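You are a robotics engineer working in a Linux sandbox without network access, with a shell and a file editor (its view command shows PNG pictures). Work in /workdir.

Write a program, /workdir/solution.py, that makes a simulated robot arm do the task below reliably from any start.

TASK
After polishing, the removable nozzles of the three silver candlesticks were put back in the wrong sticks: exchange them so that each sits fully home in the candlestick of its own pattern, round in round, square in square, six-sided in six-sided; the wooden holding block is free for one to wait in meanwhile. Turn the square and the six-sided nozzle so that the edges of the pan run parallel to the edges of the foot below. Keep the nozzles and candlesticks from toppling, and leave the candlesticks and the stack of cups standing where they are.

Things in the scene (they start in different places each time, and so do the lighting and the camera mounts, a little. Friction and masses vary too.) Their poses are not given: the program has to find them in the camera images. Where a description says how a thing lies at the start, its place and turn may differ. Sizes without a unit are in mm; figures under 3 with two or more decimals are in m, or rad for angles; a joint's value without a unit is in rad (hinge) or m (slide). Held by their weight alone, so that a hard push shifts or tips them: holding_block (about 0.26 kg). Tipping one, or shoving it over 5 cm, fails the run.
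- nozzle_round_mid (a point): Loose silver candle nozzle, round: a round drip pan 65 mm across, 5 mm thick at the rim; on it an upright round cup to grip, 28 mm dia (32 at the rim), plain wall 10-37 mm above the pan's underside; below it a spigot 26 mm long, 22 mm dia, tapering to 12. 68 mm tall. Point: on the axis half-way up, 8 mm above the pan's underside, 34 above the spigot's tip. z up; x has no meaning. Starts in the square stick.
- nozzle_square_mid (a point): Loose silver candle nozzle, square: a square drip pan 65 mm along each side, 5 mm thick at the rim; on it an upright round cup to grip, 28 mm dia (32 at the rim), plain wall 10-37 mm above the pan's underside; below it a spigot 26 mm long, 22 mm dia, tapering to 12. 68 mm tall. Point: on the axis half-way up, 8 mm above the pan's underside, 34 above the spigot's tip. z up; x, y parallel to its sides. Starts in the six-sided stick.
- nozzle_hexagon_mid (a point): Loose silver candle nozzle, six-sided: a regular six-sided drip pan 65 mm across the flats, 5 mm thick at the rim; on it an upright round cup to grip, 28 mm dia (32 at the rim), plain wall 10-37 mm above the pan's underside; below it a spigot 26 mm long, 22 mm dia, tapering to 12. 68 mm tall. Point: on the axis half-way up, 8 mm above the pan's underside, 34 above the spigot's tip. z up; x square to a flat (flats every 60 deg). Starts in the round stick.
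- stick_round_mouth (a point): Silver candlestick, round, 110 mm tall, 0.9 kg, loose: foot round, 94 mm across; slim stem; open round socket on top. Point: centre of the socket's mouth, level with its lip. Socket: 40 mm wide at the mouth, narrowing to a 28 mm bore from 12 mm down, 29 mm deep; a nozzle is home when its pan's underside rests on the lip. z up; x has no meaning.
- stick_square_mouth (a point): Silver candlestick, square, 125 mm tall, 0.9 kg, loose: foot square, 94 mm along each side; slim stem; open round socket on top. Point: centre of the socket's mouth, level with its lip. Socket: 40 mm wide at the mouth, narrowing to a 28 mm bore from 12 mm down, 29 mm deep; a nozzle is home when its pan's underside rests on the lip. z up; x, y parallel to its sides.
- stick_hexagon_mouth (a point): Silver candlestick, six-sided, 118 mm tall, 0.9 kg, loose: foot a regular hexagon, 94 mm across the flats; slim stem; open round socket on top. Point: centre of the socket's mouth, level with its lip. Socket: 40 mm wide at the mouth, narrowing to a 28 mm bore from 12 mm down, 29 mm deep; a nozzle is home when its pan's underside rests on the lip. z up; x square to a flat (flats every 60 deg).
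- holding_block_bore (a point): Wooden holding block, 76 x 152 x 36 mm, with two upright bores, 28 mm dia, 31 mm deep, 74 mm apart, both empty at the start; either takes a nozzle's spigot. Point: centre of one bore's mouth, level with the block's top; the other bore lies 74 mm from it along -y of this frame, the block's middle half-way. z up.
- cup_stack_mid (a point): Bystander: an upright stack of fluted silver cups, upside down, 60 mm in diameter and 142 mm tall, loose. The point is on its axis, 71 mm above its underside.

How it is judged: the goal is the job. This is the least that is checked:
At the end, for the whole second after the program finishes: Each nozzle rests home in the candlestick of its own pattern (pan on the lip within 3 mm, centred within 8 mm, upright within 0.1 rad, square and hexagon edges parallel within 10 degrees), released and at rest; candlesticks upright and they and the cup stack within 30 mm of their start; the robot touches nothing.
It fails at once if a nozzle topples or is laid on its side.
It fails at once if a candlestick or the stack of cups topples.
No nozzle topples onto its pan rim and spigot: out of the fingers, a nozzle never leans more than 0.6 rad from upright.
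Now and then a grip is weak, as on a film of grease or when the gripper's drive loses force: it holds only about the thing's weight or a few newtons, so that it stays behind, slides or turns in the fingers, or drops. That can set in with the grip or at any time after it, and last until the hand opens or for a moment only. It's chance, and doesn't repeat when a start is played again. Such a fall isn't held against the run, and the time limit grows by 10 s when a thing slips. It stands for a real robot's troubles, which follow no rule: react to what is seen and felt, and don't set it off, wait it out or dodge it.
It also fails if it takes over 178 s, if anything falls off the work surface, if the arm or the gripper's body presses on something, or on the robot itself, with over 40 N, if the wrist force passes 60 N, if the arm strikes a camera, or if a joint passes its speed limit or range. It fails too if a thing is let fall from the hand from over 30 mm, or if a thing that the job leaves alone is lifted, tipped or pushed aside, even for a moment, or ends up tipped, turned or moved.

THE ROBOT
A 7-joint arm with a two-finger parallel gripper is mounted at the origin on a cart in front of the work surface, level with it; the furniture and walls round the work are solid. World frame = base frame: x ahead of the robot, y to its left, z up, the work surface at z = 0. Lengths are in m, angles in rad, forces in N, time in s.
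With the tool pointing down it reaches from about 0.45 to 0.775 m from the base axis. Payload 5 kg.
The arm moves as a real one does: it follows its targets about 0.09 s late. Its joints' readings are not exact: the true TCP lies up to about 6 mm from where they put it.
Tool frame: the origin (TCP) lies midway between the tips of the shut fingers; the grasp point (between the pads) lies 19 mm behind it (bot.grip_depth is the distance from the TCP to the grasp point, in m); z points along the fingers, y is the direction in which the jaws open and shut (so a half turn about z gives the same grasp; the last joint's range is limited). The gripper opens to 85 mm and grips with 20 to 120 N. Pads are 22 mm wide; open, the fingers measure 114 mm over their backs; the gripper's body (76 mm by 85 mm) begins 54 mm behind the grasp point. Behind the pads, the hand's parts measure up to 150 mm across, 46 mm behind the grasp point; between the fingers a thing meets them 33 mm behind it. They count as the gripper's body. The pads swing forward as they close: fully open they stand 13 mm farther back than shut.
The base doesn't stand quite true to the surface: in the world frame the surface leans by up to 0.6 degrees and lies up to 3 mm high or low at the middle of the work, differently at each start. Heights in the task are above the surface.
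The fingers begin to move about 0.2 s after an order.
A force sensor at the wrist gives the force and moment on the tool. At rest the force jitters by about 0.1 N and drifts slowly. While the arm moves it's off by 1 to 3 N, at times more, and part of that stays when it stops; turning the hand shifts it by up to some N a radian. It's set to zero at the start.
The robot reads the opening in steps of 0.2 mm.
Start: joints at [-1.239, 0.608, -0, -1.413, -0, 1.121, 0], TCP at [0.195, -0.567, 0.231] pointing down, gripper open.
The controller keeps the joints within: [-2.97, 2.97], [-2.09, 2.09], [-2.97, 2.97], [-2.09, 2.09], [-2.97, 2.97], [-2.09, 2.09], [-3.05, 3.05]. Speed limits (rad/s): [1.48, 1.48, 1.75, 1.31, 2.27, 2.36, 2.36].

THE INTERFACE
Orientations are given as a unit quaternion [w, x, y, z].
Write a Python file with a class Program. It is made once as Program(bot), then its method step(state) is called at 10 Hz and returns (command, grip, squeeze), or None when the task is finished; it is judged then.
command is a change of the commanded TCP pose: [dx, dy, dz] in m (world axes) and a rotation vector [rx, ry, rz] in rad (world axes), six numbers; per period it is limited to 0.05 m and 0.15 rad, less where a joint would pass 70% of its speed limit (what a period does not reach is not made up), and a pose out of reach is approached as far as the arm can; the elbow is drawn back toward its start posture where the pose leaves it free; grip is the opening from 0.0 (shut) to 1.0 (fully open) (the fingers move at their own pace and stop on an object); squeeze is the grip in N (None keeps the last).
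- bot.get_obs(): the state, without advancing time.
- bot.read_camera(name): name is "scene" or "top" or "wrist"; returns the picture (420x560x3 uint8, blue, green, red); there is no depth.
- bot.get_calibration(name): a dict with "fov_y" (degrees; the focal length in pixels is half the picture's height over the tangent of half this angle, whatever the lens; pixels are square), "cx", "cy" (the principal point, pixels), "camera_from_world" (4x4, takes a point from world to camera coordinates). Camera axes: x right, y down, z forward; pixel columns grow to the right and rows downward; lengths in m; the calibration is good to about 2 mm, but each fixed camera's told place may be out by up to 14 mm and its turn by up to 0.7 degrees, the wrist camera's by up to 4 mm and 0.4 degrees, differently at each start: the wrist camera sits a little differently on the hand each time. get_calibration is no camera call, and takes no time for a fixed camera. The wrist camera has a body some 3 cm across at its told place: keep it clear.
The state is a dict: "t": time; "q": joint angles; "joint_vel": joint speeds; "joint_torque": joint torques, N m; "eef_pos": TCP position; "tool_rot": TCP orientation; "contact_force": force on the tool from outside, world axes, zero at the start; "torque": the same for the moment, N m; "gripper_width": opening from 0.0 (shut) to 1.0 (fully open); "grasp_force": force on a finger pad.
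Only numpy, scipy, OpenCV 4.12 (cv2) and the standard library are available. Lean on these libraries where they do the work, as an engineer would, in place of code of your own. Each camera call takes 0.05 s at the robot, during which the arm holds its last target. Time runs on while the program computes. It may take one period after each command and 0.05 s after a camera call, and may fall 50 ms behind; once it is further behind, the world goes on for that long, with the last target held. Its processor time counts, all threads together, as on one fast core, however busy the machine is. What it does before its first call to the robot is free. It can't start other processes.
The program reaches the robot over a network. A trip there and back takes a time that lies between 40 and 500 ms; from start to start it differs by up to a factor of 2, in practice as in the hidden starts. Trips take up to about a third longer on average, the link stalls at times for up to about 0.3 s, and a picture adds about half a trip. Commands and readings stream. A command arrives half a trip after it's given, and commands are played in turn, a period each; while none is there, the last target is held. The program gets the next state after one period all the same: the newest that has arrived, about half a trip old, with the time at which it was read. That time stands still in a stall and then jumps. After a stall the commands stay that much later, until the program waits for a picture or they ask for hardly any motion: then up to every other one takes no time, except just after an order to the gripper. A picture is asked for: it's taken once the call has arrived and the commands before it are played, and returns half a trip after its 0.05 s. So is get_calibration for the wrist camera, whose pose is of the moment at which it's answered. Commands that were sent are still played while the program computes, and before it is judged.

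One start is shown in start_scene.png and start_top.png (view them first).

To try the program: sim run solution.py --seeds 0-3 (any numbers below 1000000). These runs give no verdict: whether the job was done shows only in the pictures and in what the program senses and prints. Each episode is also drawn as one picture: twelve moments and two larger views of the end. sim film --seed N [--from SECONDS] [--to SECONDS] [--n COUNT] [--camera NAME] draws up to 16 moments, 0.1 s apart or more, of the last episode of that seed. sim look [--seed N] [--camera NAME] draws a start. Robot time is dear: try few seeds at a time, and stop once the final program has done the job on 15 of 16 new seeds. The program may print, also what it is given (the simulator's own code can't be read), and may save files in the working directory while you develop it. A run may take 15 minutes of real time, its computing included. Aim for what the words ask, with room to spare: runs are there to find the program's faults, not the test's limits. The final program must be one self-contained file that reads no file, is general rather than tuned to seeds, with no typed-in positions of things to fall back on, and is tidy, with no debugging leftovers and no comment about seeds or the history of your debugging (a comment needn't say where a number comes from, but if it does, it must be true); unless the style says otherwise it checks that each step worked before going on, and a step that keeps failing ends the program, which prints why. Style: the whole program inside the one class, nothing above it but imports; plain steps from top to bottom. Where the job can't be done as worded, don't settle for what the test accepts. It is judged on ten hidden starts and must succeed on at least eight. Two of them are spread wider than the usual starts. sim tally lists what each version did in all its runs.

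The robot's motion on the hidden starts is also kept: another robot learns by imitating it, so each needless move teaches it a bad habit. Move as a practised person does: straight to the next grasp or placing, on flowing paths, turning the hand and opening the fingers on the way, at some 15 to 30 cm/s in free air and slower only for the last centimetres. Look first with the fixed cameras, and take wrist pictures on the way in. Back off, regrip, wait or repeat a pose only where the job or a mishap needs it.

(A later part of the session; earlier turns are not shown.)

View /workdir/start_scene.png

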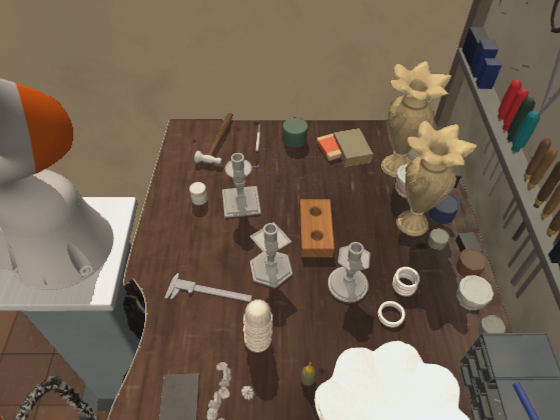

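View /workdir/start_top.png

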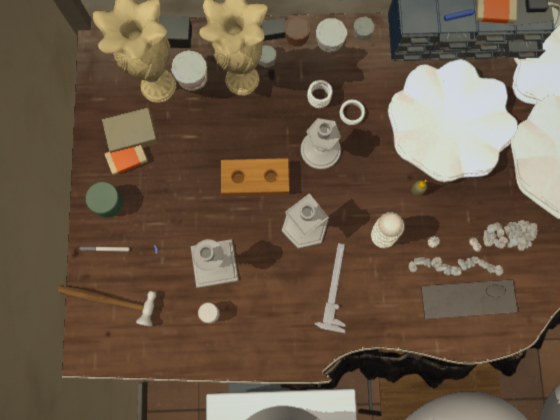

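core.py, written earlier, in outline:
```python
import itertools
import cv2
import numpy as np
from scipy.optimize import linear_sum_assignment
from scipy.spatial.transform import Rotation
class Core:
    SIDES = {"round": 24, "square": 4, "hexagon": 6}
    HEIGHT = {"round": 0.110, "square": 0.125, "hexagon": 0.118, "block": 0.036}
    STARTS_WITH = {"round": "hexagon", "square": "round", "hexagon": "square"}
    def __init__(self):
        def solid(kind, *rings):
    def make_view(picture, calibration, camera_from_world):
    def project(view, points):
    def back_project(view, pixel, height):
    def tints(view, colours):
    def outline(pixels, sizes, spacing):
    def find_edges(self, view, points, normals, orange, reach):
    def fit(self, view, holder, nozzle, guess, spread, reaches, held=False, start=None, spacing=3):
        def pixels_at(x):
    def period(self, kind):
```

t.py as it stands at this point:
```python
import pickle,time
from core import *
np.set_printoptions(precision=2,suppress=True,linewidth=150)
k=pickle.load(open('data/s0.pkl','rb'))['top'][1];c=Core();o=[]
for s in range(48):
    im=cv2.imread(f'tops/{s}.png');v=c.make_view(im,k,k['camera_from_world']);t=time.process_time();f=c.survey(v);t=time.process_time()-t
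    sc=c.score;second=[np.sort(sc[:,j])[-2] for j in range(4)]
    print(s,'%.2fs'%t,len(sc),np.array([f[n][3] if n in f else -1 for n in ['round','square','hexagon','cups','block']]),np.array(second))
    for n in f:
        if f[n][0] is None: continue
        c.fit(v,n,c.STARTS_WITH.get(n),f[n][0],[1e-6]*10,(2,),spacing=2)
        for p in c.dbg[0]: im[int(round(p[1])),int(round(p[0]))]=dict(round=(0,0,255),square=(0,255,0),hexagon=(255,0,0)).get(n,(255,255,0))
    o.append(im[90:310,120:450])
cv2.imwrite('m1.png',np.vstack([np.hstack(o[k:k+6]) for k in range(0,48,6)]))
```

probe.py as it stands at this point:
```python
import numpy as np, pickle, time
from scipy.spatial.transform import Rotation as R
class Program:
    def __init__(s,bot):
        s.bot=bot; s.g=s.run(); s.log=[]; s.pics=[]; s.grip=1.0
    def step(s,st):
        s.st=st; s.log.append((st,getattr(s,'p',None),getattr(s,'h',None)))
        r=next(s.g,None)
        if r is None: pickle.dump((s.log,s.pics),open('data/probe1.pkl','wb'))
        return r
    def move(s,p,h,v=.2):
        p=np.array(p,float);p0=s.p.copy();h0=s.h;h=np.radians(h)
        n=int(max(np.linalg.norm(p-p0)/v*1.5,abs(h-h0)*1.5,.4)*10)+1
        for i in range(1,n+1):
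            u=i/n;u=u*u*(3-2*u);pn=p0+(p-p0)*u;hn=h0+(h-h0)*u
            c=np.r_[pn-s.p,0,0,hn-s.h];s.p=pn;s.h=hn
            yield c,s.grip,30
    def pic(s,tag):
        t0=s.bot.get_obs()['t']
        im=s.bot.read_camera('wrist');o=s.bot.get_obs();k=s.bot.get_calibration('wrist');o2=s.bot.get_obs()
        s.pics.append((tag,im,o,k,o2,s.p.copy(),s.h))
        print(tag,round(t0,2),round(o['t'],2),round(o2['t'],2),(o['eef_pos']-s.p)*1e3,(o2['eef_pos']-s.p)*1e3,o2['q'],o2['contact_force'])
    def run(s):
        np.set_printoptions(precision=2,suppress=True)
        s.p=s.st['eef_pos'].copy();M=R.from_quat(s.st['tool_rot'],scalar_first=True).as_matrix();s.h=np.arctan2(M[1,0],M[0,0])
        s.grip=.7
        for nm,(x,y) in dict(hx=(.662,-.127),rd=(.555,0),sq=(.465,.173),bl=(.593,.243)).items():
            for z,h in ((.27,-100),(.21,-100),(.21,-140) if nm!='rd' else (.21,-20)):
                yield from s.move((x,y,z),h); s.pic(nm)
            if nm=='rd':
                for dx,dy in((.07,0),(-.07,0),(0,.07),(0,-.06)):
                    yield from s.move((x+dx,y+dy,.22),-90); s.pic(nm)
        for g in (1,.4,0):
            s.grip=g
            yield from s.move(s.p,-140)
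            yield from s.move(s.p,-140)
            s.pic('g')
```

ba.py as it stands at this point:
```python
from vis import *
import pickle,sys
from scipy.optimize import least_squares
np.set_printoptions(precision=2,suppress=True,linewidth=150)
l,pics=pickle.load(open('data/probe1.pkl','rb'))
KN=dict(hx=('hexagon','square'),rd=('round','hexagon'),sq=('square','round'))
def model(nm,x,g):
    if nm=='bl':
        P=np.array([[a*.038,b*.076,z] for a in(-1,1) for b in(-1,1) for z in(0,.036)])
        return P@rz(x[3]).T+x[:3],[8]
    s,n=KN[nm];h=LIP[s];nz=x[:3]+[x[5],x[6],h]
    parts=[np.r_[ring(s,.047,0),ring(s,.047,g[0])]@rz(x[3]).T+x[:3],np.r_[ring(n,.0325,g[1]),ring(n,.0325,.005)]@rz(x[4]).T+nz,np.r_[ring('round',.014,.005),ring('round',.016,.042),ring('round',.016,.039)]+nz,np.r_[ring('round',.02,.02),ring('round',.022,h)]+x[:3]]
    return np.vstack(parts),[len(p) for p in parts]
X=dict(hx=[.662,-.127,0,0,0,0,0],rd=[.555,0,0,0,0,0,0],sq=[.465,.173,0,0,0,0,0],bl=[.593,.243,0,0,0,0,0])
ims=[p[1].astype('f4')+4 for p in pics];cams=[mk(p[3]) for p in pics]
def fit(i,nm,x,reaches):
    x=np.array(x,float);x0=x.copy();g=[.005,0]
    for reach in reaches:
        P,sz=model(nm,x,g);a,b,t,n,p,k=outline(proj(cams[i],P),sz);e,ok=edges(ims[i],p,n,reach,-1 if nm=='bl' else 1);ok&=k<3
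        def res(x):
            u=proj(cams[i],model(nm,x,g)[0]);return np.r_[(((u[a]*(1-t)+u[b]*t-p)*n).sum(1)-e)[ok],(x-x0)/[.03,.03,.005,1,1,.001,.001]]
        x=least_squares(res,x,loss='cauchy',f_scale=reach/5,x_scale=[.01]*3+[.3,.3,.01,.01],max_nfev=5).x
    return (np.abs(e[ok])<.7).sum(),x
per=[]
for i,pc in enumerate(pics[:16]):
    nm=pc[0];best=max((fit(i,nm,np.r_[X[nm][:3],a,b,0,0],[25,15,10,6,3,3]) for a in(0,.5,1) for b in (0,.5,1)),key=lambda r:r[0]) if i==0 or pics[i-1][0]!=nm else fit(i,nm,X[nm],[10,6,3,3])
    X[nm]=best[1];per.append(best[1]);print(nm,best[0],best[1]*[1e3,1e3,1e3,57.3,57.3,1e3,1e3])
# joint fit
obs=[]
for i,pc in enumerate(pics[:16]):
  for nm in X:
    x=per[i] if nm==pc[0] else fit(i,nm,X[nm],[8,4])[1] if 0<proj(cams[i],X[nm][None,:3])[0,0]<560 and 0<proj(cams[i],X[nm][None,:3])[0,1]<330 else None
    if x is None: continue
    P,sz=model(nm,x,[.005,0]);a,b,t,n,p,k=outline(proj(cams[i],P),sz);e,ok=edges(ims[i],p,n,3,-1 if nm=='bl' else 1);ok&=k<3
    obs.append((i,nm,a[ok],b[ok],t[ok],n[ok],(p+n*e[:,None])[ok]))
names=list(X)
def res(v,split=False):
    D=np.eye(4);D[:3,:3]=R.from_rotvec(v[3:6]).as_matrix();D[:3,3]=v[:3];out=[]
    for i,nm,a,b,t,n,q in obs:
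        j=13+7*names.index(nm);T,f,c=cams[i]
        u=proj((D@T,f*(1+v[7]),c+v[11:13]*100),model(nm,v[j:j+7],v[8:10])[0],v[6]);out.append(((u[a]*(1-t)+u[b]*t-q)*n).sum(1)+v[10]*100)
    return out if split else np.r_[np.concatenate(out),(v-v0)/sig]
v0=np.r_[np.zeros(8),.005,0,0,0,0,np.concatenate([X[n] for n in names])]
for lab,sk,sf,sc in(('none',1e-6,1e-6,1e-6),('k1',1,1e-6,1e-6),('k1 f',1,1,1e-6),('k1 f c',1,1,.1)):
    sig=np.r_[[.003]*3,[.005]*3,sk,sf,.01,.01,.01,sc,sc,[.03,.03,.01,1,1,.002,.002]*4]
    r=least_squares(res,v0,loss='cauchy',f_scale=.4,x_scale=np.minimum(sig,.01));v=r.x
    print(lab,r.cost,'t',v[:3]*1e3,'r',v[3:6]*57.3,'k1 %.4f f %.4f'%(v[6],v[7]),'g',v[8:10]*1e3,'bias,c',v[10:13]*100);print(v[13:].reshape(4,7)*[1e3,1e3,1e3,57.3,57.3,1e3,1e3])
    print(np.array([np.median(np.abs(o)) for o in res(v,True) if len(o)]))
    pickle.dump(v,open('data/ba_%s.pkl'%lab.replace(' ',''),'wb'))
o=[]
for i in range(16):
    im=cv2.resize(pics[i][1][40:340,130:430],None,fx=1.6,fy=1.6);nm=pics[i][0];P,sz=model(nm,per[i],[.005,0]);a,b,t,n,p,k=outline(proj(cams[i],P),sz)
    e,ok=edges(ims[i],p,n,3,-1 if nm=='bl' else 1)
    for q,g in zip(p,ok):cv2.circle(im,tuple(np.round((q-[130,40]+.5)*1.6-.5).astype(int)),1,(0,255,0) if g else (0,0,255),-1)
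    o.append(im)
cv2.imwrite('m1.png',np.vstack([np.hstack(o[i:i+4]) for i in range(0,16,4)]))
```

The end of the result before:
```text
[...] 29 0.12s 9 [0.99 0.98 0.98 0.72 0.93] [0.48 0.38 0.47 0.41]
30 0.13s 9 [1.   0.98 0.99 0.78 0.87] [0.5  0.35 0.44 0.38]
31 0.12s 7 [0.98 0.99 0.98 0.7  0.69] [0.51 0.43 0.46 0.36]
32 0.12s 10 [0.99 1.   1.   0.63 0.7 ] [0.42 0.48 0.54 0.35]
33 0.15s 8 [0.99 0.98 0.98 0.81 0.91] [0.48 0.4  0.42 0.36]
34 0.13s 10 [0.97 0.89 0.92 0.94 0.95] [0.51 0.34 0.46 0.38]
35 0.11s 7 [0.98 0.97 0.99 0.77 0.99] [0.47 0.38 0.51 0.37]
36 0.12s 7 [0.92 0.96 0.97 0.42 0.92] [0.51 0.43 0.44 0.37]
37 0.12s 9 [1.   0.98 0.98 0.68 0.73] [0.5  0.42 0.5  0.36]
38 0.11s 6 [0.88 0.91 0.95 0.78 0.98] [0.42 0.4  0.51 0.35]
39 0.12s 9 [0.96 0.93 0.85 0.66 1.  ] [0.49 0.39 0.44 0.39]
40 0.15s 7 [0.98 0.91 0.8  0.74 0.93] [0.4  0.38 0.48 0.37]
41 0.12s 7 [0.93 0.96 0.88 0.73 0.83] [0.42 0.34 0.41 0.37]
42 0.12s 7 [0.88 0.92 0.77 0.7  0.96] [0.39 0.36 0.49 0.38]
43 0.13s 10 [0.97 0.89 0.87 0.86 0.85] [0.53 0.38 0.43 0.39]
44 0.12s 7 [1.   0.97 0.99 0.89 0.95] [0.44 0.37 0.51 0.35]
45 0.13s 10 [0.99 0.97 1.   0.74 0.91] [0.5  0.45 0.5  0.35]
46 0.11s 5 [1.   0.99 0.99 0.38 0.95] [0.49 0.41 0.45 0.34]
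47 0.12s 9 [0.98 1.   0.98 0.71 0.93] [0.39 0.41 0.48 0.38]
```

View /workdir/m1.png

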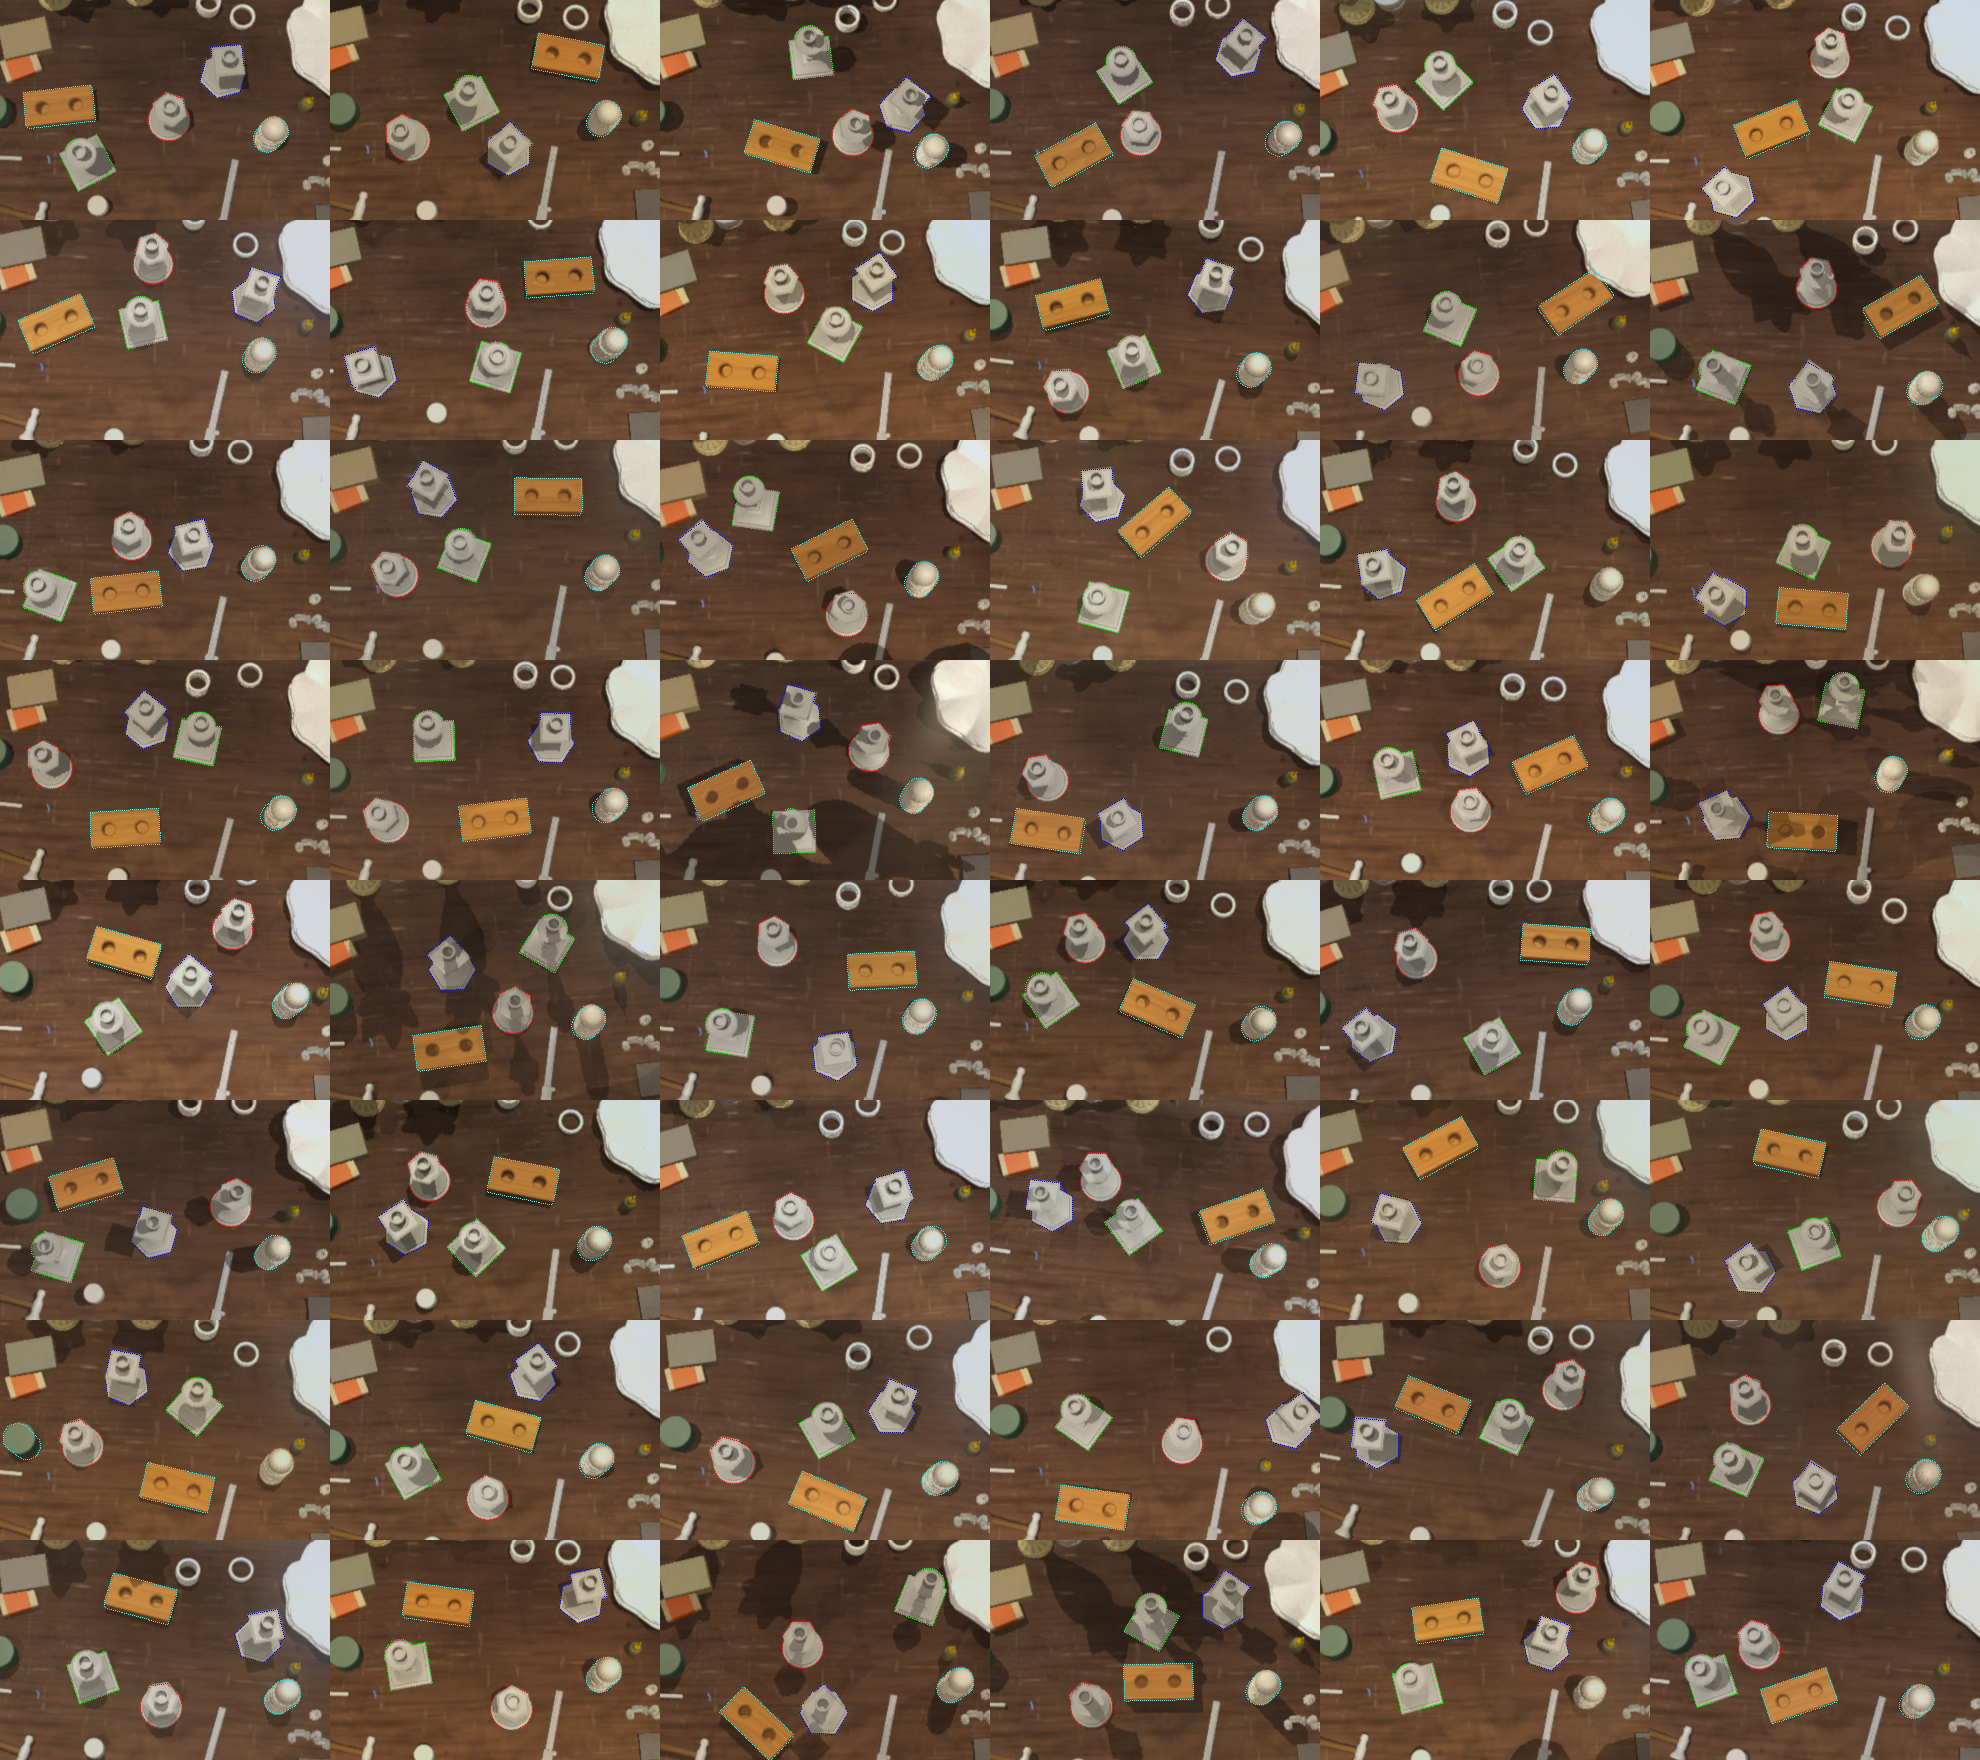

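```bash
cd /workdir; python3 - <<'E'
s=open('probe.py').read()
s=s[:s.index("        for nm,(x,y)")].replace('probe1','probe2')+'''        for nm,x,y,z,h in (('hx',.658,-.124,.2,-100),('rd',.553,0,.3,-100),('rd',.553,0,.19,-100),('rd',.553,0,.19,-150),('rd',.553,0,.19,-10),('rd',.553,0,.19,60),('rd',.62,0,.22,-90),('rd',.48,0,.22,-90),('rd',.553,.07,.22,-90),('rd',.553,-.05,.22,-90),('sq',.458,.181,.2,-100),('bl',.581,.24,.2,-100),('bl',.581,.27,.12,-100)):
            yield from s.move((x,y,z),h)
            for _ in range(3): yield np.zeros(6),s.grip,30
            s.pic(nm)
'''
open('probe.py','w').write(s)
E
sim run probe.py --seeds 0 | tail -3
cat > ba.py <<'E'
from core import *
import pickle,sys
from scipy.optimize import least_squares
R=Rotation
np.set_printoptions(precision=2,suppress=True,linewidth=150)
l,pics=pickle.load(open('data/probe2.pkl','rb'));c=Core()
KN=dict(hx=('hexagon','square'),rd=('round','hexagon'),sq=('square','round'),bl=('block',None))
X=dict(hx=[.658,-.124,.123,.25,0,0,0,0,0,1.65],rd=[.553,0,.115,0,0,0,0,0,0,.7],sq=[.458,.181,.13,.48,0,0,0,0,0,0],bl=[.577,.281,.041,.11,0,0,0,0,0,0])
V=[c.make_view(p[1],p[3],p[3]['camera_from_world']) for p in pics];obs=[]
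def pts(nm,x,g):
    h,n=KN[nm];A=np.vstack(c.holder_shape[h]).copy();B=np.vstack(c.nozzle_shape[n]).copy() if n else np.zeros((0,3))
    if n: m=c.SIDES[h];A[m:2*m,2]+=g[0];B[:c.SIDES[n],2]+=g[1]
    return np.vstack([R.from_rotvec([0,0,x[3]]).apply(A)+x[:3],B@R.from_rotvec([0,0,x[9]]).as_matrix().T+x[:3]+x[4:7]]),[len(s) for s in c.holder_shape[h]+c.nozzle_shape[n]]
for i,pc in enumerate(pics):
  for nm in X:
    u=c.project(V[i],np.array([X[nm][:3]]))[0]
    if not(0<u[0]<560 and 0<u[1]<350):continue
    x,a,b,q=c.fit(V[i],*KN[nm],np.array(X[nm]),[.01,.01,.01,.3,.001,.001,0,0,0,.3],(20,12,6,3,2))
    print(i,nm,'%.0f %.0f %.2f'%(a,b,q),x*[1e3,1e3,1e3,57.3,1e3,1e3,1e3,57.3,57.3,57.3])
    if a+b<50:continue
    P,sz=pts(nm,x,[0,0]);a,b,t,n,k,p=c.outline(c.project(V[i],P),sz,3);e,ok=c.find_edges(V[i],p,n,(k==0)&(nm=='bl'),2);ok&=(k!=1)&(k!=3)
    obs.append((i,nm,a[ok],b[ok],t[ok],n[ok],(p+n*e[:,None])[ok]))
names=list(X);idx=[0,1,2,3,4,5,9]
def res(v,split=False):
    D=np.eye(4);D[:3,:3]=R.from_rotvec(v[3:6]).as_matrix();D[:3,3]=v[:3];out=[];PP={}
    for nm in names:
        j=13+7*names.index(nm);x=np.zeros(10);x[idx]=v[j:j+7];PP[nm]=pts(nm,x,v[8:10])[0]
    for i,nm,a,b,t,n,q in obs:
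        T=D@V[i]['pose'];Q=PP[nm]@T[:3,:3].T+T[:3,3];w=Q[:,:2]/Q[:,2:]
        u=w*(1+v[6]*(w*w).sum(1,keepdims=True))*V[i]['focal']*(1+v[7])+V[i]['centre']+v[11:13]*100
        out.append(((u[a]*t+u[b]*(1-t)-q)*n).sum(1)+v[10]*100*(nm!='bl'))
    return out if split else np.r_[np.concatenate(out),(v-v0)/sig]
v0=np.r_[np.zeros(13),np.concatenate([np.array(X[n])[idx] for n in names])]
for lab,sk,sf,sc in(('none',1e-6,1e-6,1e-6),('k1',1,1e-6,1e-6),('k1 f',1,1,1e-6),('k1 f c',1,1,.1)):
    sig=np.r_[[.003]*3,[.005]*3,sk,sf,.01,.01,.01,sc,sc,[.03,.03,.01,1,.002,.002,1]*4]
    v=least_squares(res,v0,loss='soft_l1',x_scale=np.minimum(sig,.01)).x
    r=least_squares(res,v,loss='cauchy',f_scale=.5,x_scale=np.minimum(sig,.01));v=r.x
    print(lab,r.cost,'t',v[:3]*1e3,'r',v[3:6]*57.3,'k1 %.4f f %.4f'%(v[6],v[7]),'g',v[8:10]*1e3,'bias,c',v[10:13]*100);print(v[13:].reshape(4,7)*[1e3,1e3,1e3,57.3,1e3,1e3,57.3])
    print(np.array([np.median(np.abs(o)) for o in res(v,True) if len(o)]))
E
OMP_NUM_THREADS=1 python3 ba.py
```

```text
    bl 34.83 35.13 35.31 [-0.01  0.   -0.  ] [-0.  0. -0.] [ 0.43  0.83  0.   -1.34 -0.    0.98  2.18] [ 0.   -0.11  0.09]
seed 0 drawn, picture: /workdir/pics/film_4_0.png
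1 run
0 hx 71 99 0.97 [ 656.45 -122.57  126.64   14.44   -0.77   -1.01    0.      0.      0.     95.03]
1 hx 58 44 0.63 [ 656.31 -123.22  123.88   14.1    -0.38   -0.25    0.      0.      0.     94.77]
1 rd 57 52 0.98 [552.63   0.86 118.31   1.96  -0.5   -0.28   0.     0.     0.    39.6 ]
2 hx 70 22 0.34 [ 656.29 -123.24  124.86   14.14    0.04   -0.44    0.      0.      0.     94.95]
2 rd 74 81 0.96 [552.66   1.12 117.65  -1.51  -0.45  -0.59   0.     0.     0.    39.55]
3 rd 75 85 0.97 [553.47   1.87 117.56   2.62  -0.56  -0.32   0.     0.     0.    39.45]
4 rd 73 82 0.97 [552.69  -0.66 117.71  -0.23   0.37  -0.87   0.     0.     0.    39.84]
5 rd 68 86 0.97 [554.    -0.94 118.08   0.04   0.66   0.11   0.     0.     0.    39.86]
6 rd 67 75 0.95 [552.49   1.52 118.64  -1.6    0.2   -1.22   0.     0.     0.    39.79]
7 rd 72 71 0.94 [552.71   1.11 117.69   1.65  -0.86  -0.8    0.     0.     0.    39.85]
8 rd 26 99 0.99 [552.11   0.83 118.16   3.42  -0.28  -0.68   0.     0.     0.    39.6 ]
9 hx 72 112 0.96 [ 655.92 -122.94  126.46   13.96   -1.41   -0.61    0.      0.      0.     94.87]
9 rd 75 75 0.96 [552.67   1.52 117.28   0.17  -0.44  -0.77   0.     0.     0.    39.71]
10 sq 104 68 0.94 [457.15 182.32 132.43  27.7   -0.5   -0.41   0.     0.     0.    -2.83]
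10 bl 140 0 0.72 [575.73 281.28  45.11   6.17   0.     0.     0.     0.     0.     0.  ]
11 sq 98 27 0.49 [456.33 182.42 132.1   27.86  -0.46  -0.22   0.     0.     0.     1.69]
11 bl 205 0 0.98 [575.84 281.56  46.07   6.21   0.     0.     0.     0.     0.     0.  ]
12 bl 279 0 0.96 [575.79 281.83  45.69   6.23   0.     0.     0.     0.     0.     0.  ]
none 130.92400793594976 t [ 1.68  0.4  -0.76] r [-0.05 -0.06  0.17] k1 -0.0000 f -0.0000 g [-0.79  1.45] bias,c [-0.04 -0.    0.  ]
[[ 657.72 -123.32  124.85   14.32   -0.87   -0.38   95.19]
 [ 553.85    0.59  116.89    2.11   -0.39   -0.62   39.96]
 [ 458.3   181.47  132.62   28.01   -0.36   -0.55   -0.48]
 [ 577.04  281.16   44.52    6.4     0.      0.      0.  ]]
[0.19 0.14 0.28 0.17 0.21 0.27 0.35 0.31 0.36 0.3  0.24 0.24 0.22 0.15 0.55 0.19 0.23 0.2 ]
k1 125.79422485364933 t [ 1.75  0.33 -0.99] r [-0.05 -0.07  0.16] k1 -0.0126 f -0.0000 g [-0.53  1.29] bias,c [-0.08 -0.    0.  ]
[[ 657.65 -123.4   125.5    14.31   -0.68   -0.53   95.13]
 [ 553.83    0.58  117.06    2.14   -0.38   -0.6    39.95]
 [ 458.26  181.39  133.05   27.98   -0.32   -0.58    0.03]
 [ 577.05  281.11   44.76    6.39    0.      0.      0.  ]]
[0.2  0.18 0.28 0.18 0.21 0.23 0.36 0.31 0.32 0.26 0.22 0.29 0.22 0.2  0.43 0.18 0.21 0.2 ]
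k1 f 125.19331093021378 t [ 1.81  0.28 -1.29] r [-0.03 -0.09  0.16] k1 -0.0118 f -0.0026 g [-0.27  1.21] bias,c [-0.09 -0.    0.  ]
[[ 657.63 -123.42  125.76   14.32   -0.66   -0.46   95.12]
 [ 553.79    0.56  117.41    2.09   -0.34   -0.58   39.94]
 [ 458.2   181.36  133.34   27.99   -0.26   -0.53    0.04]
 [ 577.05  281.15   45.09    6.39    0.      0.      0.  ]]
[0.21 0.19 0.3  0.16 0.22 0.22 0.36 0.29 0.32 0.27 0.21 0.31 0.23 0.2  0.39 0.18 0.22 0.19]
k1 f c 118.51217975876858 t [ 1.95  0.21 -0.97] r [0.23 0.14 0.19] k1 -0.0115 f 0.0005 g [-0.84  1.18] bias,c [-0.09 -2.02  2.48]
[[ 657.53 -123.4   125.35   14.26   -0.58   -0.5    95.1 ]
 [ 553.72    0.54  116.9     1.96   -0.26   -0.57   39.98]
 [ 458.23  181.44  132.58   27.98   -0.28   -0.52   -0.43]
 [ 577.03  281.17   44.54    6.42    0.      0.      0.  ]]
[0.24 0.18 0.21 0.22 0.21 0.27 0.33 0.3  0.31 0.21 0.18 0.22 0.2  0.16 0.4  0.17 0.24 0.21]
```

```bash
cd /workdir; cat > t.py <<'E'
from core import *
import pickle
R=Rotation
l,pics=pickle.load(open('data/probe1.pkl','rb'));c=Core()
D=np.eye(4);D[:3,:3]=R.from_rotvec(np.radians([-.05,-.06,.17])).as_matrix();D[:3,3]=[.0017,.0004,-.0008]
o=[]
d1=pickle.load(open('data/s1.pkl','rb'))
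for pc in [pics[16],pics[7],pics[17],pics[18],(0,d1['wrist'][0],0,d1['wrist'][1],d1['st'])]:
    st=pc[4];T=np.eye(4);T[:3,:3]=R.from_quat(st['tool_rot'],scalar_first=True).as_matrix();T[:3,3]=st['eef_pos']
    v=c.make_view(pc[1],pc[3],D@pc[3]['camera_from_world']@T)
    y,z=np.meshgrid(np.arange(-60,60,1/15)/1e3,np.arange(5,-55,-1/6)/1e3)
    u=c.project(v,np.c_[np.full(y.size,.011),y.ravel(),z.ravel()]).reshape(*y.shape,2).astype('f4')
    im=cv2.remap(pc[1],u,None,cv2.INTER_CUBIC)
    w=st['gripper_width']*85/2
    for s in(-w,w):cv2.line(im,(int((s+60)*15),0),(int((s+60)*15),359),(0,255,0),1)
    for zz in range(0,51,10):cv2.line(im,(0,(5+zz)*6),(1800,(5+zz)*6),(0,0,255),1)
    o.append(im)
print(np.array2string(np.linalg.inv(pc[3]['camera_from_world']@T),precision=5))
cv2.imwrite('m1.png',np.vstack(o))
E
python3 t.py
```

View /workdir/m1.png

```text
[[ 6.14028e-04 -9.58441e-01 -2.85290e-01  7.46599e-02]
 [ 9.99999e-01  3.39862e-04  1.01051e-03 -7.05635e-03]
 [-8.71559e-04 -2.85291e-01  9.58441e-01 -1.42464e-01]
 [ 0.00000e+00  0.00000e+00  0.00000e+00  1.00000e+00]]
```

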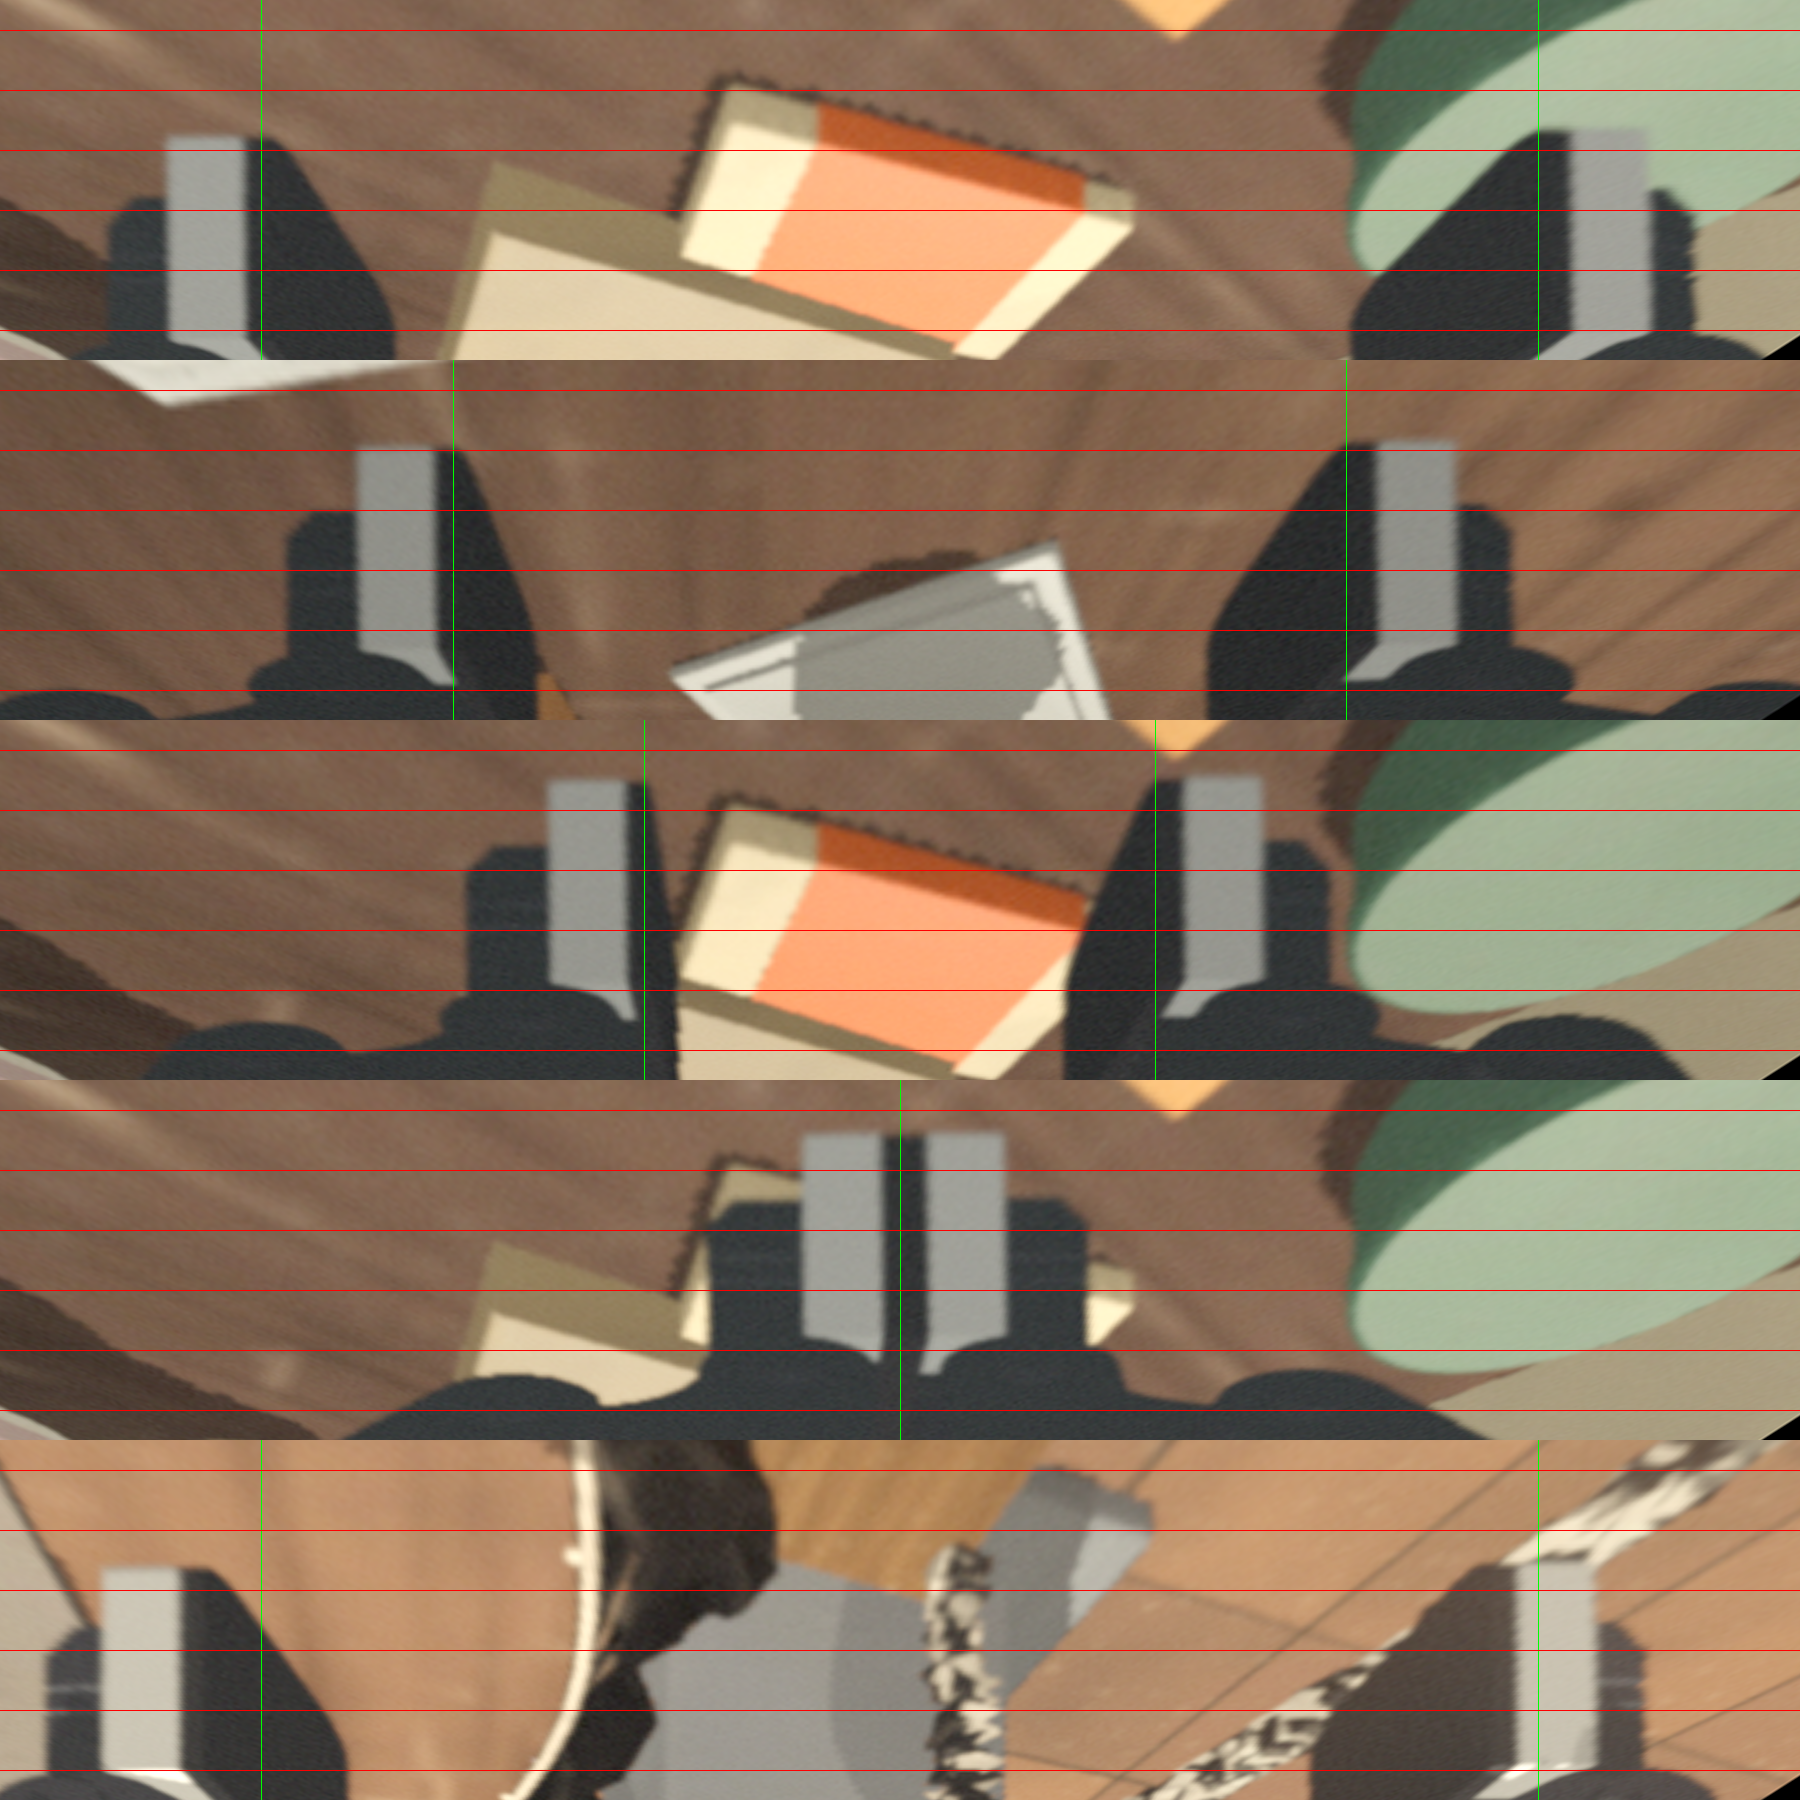

